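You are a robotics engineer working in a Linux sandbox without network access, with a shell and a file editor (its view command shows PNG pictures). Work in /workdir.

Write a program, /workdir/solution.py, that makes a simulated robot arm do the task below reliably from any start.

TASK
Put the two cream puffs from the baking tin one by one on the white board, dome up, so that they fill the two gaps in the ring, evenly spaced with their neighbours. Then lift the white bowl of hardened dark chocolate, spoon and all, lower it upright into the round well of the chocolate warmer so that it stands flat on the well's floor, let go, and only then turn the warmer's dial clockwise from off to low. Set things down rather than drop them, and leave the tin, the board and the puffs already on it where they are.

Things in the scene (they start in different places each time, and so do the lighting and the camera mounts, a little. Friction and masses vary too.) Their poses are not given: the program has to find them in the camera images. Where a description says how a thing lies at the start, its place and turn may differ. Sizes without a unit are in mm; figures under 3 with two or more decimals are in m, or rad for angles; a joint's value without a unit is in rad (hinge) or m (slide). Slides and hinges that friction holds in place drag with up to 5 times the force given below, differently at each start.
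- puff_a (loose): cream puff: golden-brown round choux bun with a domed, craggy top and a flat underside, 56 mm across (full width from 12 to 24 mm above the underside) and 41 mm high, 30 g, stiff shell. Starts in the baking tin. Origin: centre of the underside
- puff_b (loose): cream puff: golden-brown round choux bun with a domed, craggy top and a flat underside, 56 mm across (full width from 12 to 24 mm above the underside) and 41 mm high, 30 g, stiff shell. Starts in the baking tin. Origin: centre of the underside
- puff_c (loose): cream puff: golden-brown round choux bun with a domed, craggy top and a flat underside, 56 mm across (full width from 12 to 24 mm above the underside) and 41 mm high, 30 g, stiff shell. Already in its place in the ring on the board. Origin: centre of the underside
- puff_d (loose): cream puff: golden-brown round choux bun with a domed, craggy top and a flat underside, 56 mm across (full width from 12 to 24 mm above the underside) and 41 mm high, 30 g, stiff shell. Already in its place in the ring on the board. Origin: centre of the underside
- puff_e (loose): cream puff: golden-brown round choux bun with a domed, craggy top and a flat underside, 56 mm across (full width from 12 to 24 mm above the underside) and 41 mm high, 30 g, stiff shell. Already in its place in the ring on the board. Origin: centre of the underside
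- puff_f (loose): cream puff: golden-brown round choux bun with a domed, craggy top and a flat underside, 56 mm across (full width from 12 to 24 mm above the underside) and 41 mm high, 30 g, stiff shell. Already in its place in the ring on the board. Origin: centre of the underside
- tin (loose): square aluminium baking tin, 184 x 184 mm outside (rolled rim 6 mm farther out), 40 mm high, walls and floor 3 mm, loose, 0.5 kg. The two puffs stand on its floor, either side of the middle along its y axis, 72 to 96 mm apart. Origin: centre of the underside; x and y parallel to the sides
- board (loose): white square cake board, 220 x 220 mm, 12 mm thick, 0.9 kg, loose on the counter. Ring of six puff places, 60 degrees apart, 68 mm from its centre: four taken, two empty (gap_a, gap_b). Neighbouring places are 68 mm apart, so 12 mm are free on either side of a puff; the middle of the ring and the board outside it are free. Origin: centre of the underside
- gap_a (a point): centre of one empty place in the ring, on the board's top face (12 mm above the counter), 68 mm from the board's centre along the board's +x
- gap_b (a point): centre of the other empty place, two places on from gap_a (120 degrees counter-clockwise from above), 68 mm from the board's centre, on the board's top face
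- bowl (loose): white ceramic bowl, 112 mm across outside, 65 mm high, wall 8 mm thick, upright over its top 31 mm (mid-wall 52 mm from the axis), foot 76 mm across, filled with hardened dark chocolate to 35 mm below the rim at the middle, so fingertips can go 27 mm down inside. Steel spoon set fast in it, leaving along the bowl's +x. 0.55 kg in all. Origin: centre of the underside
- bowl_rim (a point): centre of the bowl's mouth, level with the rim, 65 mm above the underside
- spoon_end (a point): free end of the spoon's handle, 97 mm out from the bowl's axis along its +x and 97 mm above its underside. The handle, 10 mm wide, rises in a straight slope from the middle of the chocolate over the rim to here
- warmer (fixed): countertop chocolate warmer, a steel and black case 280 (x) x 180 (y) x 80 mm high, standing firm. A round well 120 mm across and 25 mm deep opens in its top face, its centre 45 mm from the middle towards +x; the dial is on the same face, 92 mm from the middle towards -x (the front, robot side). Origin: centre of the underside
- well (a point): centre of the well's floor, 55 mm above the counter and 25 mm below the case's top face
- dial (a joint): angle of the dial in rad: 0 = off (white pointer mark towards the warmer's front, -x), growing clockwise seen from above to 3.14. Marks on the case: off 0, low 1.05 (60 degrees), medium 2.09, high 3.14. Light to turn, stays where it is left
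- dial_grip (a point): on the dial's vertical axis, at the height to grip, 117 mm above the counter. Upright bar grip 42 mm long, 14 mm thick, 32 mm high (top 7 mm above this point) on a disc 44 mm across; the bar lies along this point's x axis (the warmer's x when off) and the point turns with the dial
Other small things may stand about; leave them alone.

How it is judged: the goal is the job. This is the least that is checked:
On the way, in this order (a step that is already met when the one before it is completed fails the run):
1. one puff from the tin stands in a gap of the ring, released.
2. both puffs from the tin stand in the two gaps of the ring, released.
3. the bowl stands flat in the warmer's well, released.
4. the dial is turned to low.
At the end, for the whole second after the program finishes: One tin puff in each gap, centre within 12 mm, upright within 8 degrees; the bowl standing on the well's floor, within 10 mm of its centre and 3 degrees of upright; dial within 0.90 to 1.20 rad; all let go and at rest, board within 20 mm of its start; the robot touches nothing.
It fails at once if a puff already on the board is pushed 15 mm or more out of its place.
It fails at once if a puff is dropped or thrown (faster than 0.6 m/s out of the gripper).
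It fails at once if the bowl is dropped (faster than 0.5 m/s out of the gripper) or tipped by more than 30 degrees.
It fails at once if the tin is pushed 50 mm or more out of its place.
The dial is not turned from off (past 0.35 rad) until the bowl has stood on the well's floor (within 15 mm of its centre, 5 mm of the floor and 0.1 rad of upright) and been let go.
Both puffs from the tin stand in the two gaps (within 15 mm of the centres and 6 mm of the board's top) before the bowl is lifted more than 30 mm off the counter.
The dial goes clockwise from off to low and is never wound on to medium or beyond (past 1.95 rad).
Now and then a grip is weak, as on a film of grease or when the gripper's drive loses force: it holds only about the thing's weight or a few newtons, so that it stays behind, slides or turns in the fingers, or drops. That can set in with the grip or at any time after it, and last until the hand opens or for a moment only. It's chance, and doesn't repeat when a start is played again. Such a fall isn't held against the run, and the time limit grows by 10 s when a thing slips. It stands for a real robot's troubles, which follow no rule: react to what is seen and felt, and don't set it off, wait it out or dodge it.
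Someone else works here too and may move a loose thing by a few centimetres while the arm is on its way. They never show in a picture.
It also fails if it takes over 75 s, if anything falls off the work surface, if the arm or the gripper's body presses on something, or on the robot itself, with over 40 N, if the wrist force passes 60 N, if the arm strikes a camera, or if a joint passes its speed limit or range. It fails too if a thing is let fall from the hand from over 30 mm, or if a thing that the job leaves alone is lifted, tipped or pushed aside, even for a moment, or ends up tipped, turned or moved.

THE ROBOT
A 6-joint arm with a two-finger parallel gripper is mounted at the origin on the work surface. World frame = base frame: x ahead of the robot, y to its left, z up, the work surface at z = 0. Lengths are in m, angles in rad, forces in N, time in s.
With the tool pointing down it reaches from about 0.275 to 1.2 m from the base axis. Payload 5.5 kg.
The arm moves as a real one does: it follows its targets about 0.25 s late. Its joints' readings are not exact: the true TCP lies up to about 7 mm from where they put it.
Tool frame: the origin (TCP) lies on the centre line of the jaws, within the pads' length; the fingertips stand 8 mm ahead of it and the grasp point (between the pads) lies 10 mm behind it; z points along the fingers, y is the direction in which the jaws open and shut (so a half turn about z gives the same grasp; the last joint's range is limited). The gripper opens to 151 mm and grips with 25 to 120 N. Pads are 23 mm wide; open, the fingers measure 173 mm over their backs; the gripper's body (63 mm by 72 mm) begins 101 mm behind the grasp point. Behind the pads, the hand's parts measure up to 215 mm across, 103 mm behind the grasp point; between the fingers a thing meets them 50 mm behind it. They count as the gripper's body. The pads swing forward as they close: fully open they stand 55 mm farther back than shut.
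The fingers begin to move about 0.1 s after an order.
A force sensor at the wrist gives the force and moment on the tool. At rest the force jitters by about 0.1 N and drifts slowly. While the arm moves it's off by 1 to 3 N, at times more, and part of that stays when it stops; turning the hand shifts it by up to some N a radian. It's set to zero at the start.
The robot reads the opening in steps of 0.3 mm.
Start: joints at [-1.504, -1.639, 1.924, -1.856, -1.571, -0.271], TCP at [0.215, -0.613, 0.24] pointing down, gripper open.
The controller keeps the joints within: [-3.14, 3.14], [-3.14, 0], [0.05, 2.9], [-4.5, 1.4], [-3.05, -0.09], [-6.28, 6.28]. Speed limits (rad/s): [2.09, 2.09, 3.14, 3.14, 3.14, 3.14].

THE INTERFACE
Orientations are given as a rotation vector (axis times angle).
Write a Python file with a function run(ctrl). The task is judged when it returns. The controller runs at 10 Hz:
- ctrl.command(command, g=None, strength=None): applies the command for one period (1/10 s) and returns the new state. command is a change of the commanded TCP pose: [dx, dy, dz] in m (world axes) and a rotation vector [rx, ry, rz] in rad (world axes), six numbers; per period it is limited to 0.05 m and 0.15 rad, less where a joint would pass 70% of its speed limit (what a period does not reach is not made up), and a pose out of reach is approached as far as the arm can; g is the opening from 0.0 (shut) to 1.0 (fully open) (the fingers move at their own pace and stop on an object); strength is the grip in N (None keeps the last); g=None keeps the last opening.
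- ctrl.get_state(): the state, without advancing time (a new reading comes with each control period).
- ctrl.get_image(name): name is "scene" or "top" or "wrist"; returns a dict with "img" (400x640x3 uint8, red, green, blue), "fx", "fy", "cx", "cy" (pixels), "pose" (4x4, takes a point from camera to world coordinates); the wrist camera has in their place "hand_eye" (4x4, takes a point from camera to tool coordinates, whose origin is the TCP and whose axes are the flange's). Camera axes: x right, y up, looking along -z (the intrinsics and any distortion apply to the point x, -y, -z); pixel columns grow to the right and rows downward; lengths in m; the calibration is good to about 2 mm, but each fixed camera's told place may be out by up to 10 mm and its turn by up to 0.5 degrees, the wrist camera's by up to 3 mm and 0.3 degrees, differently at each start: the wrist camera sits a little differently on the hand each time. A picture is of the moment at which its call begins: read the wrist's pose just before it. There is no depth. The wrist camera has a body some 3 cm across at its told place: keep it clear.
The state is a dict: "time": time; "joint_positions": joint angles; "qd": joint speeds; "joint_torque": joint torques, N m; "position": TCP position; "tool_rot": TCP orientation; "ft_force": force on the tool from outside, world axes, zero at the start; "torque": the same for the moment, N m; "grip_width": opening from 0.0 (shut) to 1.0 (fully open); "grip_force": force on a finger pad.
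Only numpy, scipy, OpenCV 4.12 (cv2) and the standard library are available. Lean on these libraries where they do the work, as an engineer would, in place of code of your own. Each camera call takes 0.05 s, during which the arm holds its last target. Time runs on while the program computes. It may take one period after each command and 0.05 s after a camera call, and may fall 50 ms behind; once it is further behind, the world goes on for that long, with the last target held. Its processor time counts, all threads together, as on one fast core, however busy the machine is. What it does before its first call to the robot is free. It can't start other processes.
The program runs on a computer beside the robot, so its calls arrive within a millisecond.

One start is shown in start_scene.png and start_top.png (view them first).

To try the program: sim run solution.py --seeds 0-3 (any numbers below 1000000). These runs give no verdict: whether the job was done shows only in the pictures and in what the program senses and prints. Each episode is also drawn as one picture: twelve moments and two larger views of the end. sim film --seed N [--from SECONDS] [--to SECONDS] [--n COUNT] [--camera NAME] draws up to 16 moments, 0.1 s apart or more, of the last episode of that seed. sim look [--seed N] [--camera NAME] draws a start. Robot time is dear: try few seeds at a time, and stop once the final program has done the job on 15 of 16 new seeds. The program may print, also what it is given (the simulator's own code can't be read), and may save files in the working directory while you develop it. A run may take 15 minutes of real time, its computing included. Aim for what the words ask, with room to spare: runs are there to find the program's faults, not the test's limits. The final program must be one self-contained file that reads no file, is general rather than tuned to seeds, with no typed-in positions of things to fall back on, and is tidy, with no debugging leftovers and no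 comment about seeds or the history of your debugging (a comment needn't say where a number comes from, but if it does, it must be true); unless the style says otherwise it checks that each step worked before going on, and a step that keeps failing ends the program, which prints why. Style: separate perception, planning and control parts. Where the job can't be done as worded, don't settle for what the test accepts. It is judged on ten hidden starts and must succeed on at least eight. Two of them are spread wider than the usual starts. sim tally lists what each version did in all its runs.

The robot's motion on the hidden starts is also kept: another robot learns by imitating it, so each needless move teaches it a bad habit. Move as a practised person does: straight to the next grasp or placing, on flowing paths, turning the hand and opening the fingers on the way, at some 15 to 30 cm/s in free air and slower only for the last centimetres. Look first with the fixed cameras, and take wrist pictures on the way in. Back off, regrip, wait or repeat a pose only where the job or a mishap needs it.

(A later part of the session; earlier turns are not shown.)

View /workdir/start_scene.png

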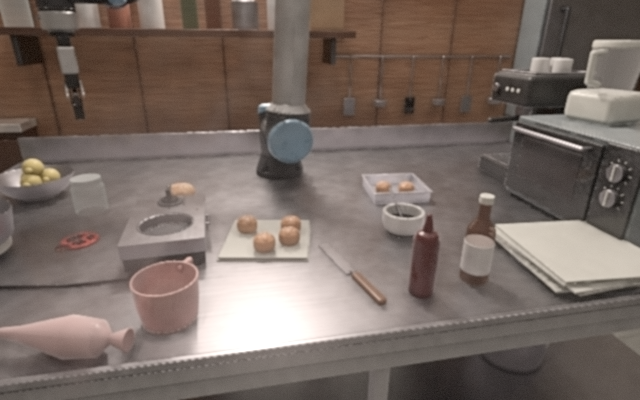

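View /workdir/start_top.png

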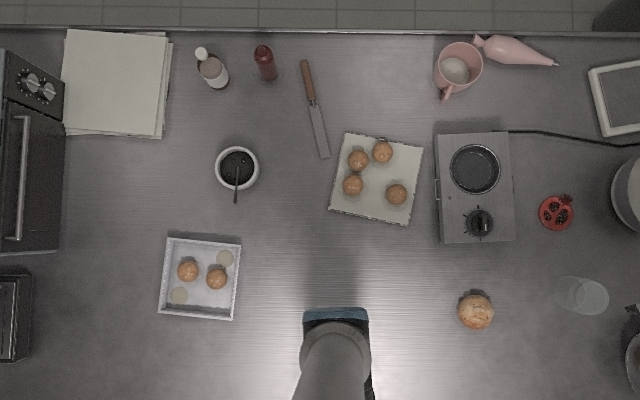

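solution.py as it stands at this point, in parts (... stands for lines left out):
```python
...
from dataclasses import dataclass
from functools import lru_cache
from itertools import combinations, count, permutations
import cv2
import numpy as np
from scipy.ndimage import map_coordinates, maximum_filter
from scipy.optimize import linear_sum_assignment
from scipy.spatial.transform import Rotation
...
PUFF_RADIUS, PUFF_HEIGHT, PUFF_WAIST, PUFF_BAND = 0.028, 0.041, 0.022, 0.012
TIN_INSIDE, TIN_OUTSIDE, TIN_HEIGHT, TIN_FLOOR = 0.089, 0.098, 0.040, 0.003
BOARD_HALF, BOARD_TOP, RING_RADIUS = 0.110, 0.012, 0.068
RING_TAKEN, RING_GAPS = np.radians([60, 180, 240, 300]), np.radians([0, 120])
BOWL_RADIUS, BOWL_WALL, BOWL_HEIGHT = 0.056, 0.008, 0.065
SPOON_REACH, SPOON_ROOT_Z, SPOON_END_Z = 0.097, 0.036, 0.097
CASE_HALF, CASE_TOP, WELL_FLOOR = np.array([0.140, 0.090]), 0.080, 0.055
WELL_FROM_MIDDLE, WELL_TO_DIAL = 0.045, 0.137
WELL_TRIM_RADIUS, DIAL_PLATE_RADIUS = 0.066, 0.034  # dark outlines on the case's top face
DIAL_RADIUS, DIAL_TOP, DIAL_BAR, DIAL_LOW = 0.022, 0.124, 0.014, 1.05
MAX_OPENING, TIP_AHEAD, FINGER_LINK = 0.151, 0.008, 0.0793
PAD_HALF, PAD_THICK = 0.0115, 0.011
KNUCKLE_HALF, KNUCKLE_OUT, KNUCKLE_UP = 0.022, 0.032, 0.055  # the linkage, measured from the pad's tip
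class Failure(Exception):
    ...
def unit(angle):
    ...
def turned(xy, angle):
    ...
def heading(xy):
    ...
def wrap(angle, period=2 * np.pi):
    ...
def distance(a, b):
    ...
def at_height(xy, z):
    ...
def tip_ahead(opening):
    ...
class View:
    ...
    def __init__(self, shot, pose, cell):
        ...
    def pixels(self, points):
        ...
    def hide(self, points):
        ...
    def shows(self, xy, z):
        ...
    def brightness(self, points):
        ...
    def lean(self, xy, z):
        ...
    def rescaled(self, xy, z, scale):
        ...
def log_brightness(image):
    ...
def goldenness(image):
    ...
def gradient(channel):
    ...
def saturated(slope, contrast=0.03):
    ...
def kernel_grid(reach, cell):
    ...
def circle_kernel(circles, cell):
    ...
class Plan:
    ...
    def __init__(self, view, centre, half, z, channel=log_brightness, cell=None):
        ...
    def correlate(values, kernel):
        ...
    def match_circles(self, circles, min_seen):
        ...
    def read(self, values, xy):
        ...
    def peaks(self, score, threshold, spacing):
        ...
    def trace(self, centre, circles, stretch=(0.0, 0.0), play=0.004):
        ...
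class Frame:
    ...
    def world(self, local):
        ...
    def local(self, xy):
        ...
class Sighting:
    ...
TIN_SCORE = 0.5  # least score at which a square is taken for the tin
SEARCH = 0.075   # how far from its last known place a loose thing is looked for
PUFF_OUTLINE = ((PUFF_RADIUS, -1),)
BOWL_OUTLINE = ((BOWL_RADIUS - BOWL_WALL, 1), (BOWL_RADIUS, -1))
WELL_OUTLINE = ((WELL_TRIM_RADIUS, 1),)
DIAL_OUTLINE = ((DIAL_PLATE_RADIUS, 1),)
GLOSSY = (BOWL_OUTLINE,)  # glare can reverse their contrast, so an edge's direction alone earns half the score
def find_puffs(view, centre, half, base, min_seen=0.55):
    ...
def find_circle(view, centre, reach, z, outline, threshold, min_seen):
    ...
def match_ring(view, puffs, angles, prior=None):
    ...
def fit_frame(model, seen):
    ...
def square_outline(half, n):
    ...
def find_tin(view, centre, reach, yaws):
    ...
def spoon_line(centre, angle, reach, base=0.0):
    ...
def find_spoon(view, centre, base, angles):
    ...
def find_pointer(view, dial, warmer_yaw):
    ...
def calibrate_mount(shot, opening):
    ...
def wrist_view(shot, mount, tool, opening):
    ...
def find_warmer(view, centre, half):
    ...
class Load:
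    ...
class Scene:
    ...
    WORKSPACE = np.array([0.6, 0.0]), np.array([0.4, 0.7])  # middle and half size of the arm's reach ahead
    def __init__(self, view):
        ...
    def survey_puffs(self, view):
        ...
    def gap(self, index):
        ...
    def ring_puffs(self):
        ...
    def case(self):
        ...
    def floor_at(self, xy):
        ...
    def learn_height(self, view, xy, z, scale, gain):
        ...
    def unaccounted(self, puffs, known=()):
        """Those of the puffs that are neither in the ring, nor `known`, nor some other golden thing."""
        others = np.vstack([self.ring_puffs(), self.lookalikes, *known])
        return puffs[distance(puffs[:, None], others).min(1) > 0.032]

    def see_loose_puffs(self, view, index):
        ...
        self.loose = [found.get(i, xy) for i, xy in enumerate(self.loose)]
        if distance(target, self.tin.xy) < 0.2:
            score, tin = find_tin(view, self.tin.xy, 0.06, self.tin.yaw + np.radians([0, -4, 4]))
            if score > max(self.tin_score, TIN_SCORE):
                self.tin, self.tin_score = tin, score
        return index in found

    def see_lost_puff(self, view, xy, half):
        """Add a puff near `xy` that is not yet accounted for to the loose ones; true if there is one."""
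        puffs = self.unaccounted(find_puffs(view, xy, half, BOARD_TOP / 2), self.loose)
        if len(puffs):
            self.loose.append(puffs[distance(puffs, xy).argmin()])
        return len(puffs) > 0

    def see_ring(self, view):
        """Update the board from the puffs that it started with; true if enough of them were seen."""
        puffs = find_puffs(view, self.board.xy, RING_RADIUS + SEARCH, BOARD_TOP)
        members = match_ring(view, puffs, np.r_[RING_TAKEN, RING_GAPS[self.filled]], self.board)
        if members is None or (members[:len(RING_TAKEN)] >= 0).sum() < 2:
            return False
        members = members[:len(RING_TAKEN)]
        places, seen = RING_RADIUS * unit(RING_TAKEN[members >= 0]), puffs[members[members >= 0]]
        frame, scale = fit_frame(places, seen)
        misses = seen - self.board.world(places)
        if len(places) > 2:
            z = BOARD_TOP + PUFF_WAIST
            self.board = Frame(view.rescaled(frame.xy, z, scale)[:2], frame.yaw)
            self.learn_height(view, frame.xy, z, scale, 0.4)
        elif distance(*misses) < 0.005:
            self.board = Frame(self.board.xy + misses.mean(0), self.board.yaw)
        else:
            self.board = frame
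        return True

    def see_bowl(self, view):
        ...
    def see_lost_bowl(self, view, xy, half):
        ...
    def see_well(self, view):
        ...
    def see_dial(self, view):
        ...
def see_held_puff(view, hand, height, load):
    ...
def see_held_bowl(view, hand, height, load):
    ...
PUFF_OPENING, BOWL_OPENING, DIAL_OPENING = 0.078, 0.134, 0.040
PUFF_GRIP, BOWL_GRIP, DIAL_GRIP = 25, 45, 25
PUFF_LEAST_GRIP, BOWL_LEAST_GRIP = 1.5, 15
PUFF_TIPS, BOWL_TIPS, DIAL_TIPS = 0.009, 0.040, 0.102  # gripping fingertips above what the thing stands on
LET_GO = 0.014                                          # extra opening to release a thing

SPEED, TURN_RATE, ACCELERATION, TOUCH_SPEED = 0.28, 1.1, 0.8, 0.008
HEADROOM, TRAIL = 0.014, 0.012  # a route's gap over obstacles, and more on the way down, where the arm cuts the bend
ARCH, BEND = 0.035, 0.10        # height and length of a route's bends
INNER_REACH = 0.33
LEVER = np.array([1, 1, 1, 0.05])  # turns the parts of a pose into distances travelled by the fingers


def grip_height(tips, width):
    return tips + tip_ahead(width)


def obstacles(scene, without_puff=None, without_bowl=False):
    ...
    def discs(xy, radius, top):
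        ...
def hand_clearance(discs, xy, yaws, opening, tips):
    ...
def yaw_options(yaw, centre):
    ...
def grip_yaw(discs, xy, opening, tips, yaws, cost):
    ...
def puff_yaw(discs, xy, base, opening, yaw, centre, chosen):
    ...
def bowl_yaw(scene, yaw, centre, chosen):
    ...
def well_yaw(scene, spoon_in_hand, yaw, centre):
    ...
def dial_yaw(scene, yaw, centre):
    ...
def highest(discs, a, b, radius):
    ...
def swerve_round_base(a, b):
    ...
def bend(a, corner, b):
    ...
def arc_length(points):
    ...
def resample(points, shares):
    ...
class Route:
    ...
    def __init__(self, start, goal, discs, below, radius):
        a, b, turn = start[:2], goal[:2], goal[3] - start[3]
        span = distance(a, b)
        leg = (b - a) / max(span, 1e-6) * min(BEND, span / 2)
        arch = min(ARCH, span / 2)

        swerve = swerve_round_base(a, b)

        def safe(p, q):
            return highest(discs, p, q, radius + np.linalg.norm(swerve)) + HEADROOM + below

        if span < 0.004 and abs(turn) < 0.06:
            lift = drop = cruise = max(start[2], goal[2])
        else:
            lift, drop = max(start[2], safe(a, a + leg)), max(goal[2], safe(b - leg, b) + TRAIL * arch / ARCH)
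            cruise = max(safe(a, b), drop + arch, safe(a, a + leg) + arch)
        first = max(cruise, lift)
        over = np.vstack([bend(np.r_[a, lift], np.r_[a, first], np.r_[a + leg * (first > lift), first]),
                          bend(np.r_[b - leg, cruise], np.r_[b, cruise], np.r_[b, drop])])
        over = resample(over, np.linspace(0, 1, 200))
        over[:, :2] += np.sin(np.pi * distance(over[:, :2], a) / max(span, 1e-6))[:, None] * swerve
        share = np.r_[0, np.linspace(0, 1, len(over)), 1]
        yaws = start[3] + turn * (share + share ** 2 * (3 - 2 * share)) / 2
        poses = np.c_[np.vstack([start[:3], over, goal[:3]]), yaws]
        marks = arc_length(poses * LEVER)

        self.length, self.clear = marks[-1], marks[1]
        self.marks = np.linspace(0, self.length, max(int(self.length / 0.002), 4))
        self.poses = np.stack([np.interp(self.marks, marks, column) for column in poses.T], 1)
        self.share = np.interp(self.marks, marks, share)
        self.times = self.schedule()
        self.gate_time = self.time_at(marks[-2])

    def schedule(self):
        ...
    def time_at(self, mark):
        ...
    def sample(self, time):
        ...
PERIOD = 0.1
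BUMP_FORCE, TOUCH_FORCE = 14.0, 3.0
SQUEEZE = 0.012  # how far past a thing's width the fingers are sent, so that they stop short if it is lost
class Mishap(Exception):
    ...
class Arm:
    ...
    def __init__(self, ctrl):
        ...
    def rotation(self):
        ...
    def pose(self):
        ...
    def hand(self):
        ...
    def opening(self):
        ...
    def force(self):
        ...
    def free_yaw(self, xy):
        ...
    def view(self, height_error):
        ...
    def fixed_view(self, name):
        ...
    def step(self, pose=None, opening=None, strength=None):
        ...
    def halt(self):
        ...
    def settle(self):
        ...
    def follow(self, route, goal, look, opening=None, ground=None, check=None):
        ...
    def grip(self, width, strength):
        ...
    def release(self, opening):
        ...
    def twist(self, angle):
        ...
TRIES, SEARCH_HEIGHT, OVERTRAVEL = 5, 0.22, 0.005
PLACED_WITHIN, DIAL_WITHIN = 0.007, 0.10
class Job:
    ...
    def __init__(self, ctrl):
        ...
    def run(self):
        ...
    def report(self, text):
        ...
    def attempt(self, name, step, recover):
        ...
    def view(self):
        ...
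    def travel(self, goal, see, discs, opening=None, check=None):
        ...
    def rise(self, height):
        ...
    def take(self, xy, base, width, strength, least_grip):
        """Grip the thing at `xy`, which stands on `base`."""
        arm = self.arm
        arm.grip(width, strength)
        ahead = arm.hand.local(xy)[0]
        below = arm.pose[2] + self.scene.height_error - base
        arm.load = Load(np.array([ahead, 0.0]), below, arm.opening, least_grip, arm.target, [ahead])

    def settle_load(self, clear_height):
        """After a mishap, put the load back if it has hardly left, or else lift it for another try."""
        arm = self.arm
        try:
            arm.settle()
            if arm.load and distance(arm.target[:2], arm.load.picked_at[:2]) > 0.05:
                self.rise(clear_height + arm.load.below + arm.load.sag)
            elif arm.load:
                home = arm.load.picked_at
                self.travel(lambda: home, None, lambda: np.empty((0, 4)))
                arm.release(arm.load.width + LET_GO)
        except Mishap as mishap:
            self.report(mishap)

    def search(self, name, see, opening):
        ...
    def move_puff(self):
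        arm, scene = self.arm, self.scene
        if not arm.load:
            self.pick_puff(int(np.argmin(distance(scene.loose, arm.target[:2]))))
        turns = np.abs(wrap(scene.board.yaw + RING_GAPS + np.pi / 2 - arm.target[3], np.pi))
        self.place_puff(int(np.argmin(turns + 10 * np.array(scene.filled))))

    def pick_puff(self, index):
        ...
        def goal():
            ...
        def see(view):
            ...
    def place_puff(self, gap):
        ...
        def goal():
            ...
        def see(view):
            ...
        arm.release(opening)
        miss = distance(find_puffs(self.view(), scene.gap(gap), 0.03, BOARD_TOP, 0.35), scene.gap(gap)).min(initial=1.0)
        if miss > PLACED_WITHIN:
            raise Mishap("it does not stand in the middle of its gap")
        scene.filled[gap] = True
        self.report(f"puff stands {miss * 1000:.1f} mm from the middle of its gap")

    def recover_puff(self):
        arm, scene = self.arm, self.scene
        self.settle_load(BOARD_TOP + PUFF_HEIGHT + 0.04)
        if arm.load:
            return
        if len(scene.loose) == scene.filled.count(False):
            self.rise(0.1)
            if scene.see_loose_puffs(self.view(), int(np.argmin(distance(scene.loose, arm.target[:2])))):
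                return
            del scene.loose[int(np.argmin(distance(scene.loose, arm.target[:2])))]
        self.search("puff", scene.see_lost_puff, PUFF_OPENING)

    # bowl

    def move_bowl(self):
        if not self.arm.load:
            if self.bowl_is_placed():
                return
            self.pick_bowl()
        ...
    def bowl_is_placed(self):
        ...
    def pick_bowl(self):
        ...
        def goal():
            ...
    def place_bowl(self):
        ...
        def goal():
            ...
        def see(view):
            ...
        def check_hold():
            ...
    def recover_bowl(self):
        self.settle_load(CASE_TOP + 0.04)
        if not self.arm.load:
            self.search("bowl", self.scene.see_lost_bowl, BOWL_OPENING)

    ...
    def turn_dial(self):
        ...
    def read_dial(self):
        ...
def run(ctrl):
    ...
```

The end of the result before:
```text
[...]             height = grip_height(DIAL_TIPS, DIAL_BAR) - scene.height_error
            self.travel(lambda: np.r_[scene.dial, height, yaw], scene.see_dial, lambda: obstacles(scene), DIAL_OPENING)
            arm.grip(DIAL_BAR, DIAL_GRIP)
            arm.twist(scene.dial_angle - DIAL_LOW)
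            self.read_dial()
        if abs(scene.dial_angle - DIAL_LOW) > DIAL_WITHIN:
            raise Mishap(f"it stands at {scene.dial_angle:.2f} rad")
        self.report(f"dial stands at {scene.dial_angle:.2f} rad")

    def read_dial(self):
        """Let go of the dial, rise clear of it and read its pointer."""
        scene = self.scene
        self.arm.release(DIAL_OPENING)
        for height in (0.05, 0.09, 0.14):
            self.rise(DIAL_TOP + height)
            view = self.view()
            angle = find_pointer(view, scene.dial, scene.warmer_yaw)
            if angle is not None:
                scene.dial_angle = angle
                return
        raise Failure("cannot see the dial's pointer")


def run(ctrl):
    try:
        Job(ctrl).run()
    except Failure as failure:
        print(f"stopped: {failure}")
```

```bash
cd /workdir; python3 - <<'E'
s=open('solution.py').read()
def rep(a,b):
    global s
    assert s.count(a)>=1,a
    s=s.replace(a,b)
def cut(a,b,new):
    global s
    i=s.index(a);j=s.index(b,i) if b else len(s); s=s[:i]+new+s[j:]
rep('''        arch = min(ARCH, span / 2)

        swerve = swerve_round_base(a, b)
''','''        arch, swerve = min(ARCH, span / 2), swerve_round_base(a, b)
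        upright = span < 0.004 and abs(turn) < 0.06
''')
rep("        if span < 0.004 and abs(turn) < 0.06:\n","        if upright:\n")
rep("self.share = np.interp(self.marks, marks, share)","self.share = np.ones_like(self.marks) if upright else np.interp(self.marks, marks, share)")
rep('''        others = np.vstack([self.ring_puffs(), self.lookalikes, *known])
        return puffs[distance(puffs[:, None], others).min(1) > 0.032]''','''        new = distance(puffs[:, None], np.vstack([self.ring_puffs(), *known])).min(1) > 0.032
        return puffs[new & (distance(puffs[:, None], self.lookalikes).min(1, initial=1.0) > 0.05)]''')
cut("    def see_lost_puff","    def see_ring",'''    def see_lost_puff(self, view, xy, half):
        """Take note of a puff near `xy` that is not yet accounted for; true if there is one."""
        puffs = self.unaccounted(find_puffs(view, xy, half, BOARD_TOP / 2), self.loose)
        if len(puffs):
            self.loose.append(puffs[distance(puffs, xy).argmin()])
        return len(puffs) > 0

    def nearest_loose(self, xy):
        return int(np.argmin(distance(self.loose, xy)))

''')
rep("self.pick_puff(int(np.argmin(distance(scene.loose, arm.target[:2]))))","self.pick_puff(scene.nearest_loose(arm.target[:2]))")
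cut("    def recover_puff","    # bowl",'''    def recover_puff(self):
        arm, scene = self.arm, self.scene
        self.settle_load(obstacles(scene), BOARD_TOP + PUFF_HEIGHT + 0.04)
        if arm.load:
            return
        if len(scene.loose) == scene.filled.count(False):  # it went wrong before the grip
            index = scene.nearest_loose(arm.target[:2])
            self.rise(0.1)
            if scene.see_loose_puffs(self.view(), index):
                return
            del scene.loose[index]
        self.search("puff", scene.see_lost_puff, PUFF_OPENING)

''')
rep("def settle_load(self, clear_height)","def settle_load(self, discs, clear_height)")
rep("lambda: np.empty((0, 4))","lambda: discs")
rep("self.settle_load(CASE_TOP + 0.04)","self.settle_load(obstacles(self.scene, without_bowl=True), CASE_TOP + 0.04)")
rep("INNER_REACH = 0.33\n","INNER_REACH = 0.33              # routes keep this far from the base's axis\n")
open('solution.py','w').write(s)
E
mkdir -p looks; time (for i in $(seq 100 159); do sim look --seed $i --camera top >/dev/null; mv pics/look_$i.png looks/; done); python3 -c "
import cv2;print(cv2.imread('looks/look_100.png').shape)"; sim tally | tail -3
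```

```text
version 8, dev.py: 8 runs, on seeds 4-11; peak wrist force 46 N, highest fall 0 mm, largest shift of a thing to be left alone 0 mm
version 9, dev.py: 4 runs, on seeds 20-23; peak wrist force 69 N, highest fall 83 mm, largest shift of a thing to be left alone 9 mm
The program as it stands hasn't run.
mv: cannot stat 'pics/look_100.png': No such file or directory
mv: cannot stat 'pics/look_101.png': No such file or directory
mv: cannot stat 'pics/look_102.png': No such file or directory
mv: cannot stat 'pics/look_103.png': No such file or directory
mv: cannot stat 'pics/look_104.png': No such file or directory
mv: cannot stat 'pics/look_105.png': No such file or directory
mv: cannot stat 'pics/look_106.png': No such file or directory
mv: cannot stat 'pics/look_107.png': No such file or directory
mv: cannot stat 'pics/look_108.png': No such file or directory
mv: cannot stat 'pics/look_109.png': No such file or directory
mv: cannot stat 'pics/look_110.png': No such file or directory
mv: cannot stat 'pics/look_111.png': No such file or directory
mv: cannot stat 'pics/look_112.png': No such file or directory
mv: cannot stat 'pics/look_113.png': No such file or directory
mv: cannot stat 'pics/look_114.png': No such file or directory
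mv: cannot stat 'pics/look_115.png': No such file or directory
mv: cannot stat 'pics/look_116.png': No such file or directory
mv: cannot stat 'pics/look_117.png': No such file or directory
mv: cannot stat 'pics/look_118.png': No such file or directory
mv: cannot stat 'pics/look_119.png': No such file or directory
mv: cannot stat 'pics/look_120.png': No such file or directory
mv: cannot stat 'pics/look_121.png': No such file or directory
mv: cannot stat 'pics/look_122.png': No such file or directory
mv: cannot stat 'pics/look_123.png': No such file or directory
mv: cannot stat 'pics/look_124.png': No such file or directory
mv: cannot stat 'pics/look_125.png': No such file or directory
mv: cannot stat 'pics/look_126.png': No such file or directory
mv: cannot stat 'pics/look_127.png': No such file or directory
mv: cannot stat 'pics/look_128.png': No such file or directory
mv: cannot stat 'pics/look_129.png': No such file or directory
mv: cannot stat 'pics/look_130.png': No such file or directory
mv: cannot stat 'pics/look_131.png': No such file or directory
mv: cannot stat 'pics/look_132.png': No such file or directory
mv: cannot stat 'pics/look_133.png': No such file or directory
mv: cannot stat 'pics/look_134.png': No such file or directory
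mv: cannot stat 'pics/look_135.png': No such file or directory
mv: cannot stat 'pics/look_136.png': No such file or directory
mv: cannot stat 'pics/look_137.png': No such file or directory
mv: cannot stat 'pics/look_138.png': No such file or directory
mv: cannot stat 'pics/look_139.png': No such file or directory
mv: cannot stat 'pics/look_140.png': No such file or directory
mv: cannot stat 'pics/look_141.png': No such file or directory
mv: cannot stat 'pics/look_142.png': No such file or directory
mv: cannot stat 'pics/look_143.png': No such file or directory
mv: cannot stat 'pics/look_144.png': No such file or directory
mv: cannot stat 'pics/look_145.png': No such file or directory
mv: cannot stat 'pics/look_146.png': No such file or directory
mv: cannot stat 'pics/look_147.png': No such file or directory
mv: cannot stat 'pics/look_148.png': No such file or directory
mv: cannot stat 'pics/look_149.png': No such file or directory
mv: cannot stat 'pics/look_150.png': No such file or directory
mv: cannot stat 'pics/look_151.png': No such file or directory
mv: cannot stat 'pics/look_152.png': No such file or directory
mv: cannot stat 'pics/look_153.png': No such file or directory
mv: cannot stat 'pics/look_154.png': No such file or directory
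mv: cannot stat 'pics/look_155.png': No such file or directory
mv: cannot stat 'pics/look_156.png': No such file or directory
mv: cannot stat 'pics/look_157.png': No such file or directory
mv: cannot stat 'pics/look_158.png': No such file or directory
mv: cannot stat 'pics/look_159.png': No such file or directory

real	3m52.205s
user	0m2.219s
sys	0m0.542s
[ WARN:0@0.013] global loadsave.cpp:275 findDecoder imread_('looks/look_100.png'): can't open/read file: check file path/integrity
Traceback (most recent call last):
  File "<string>", line 2, in <module>
    import cv2;print(cv2.imread('looks/look_100.png').shape)
                     ^^^^^^^^^^^^^^^^^^^^^^^^^^^^^^^^^^^^^^
AttributeError: 'NoneType' object has no attribute 'shape'
```

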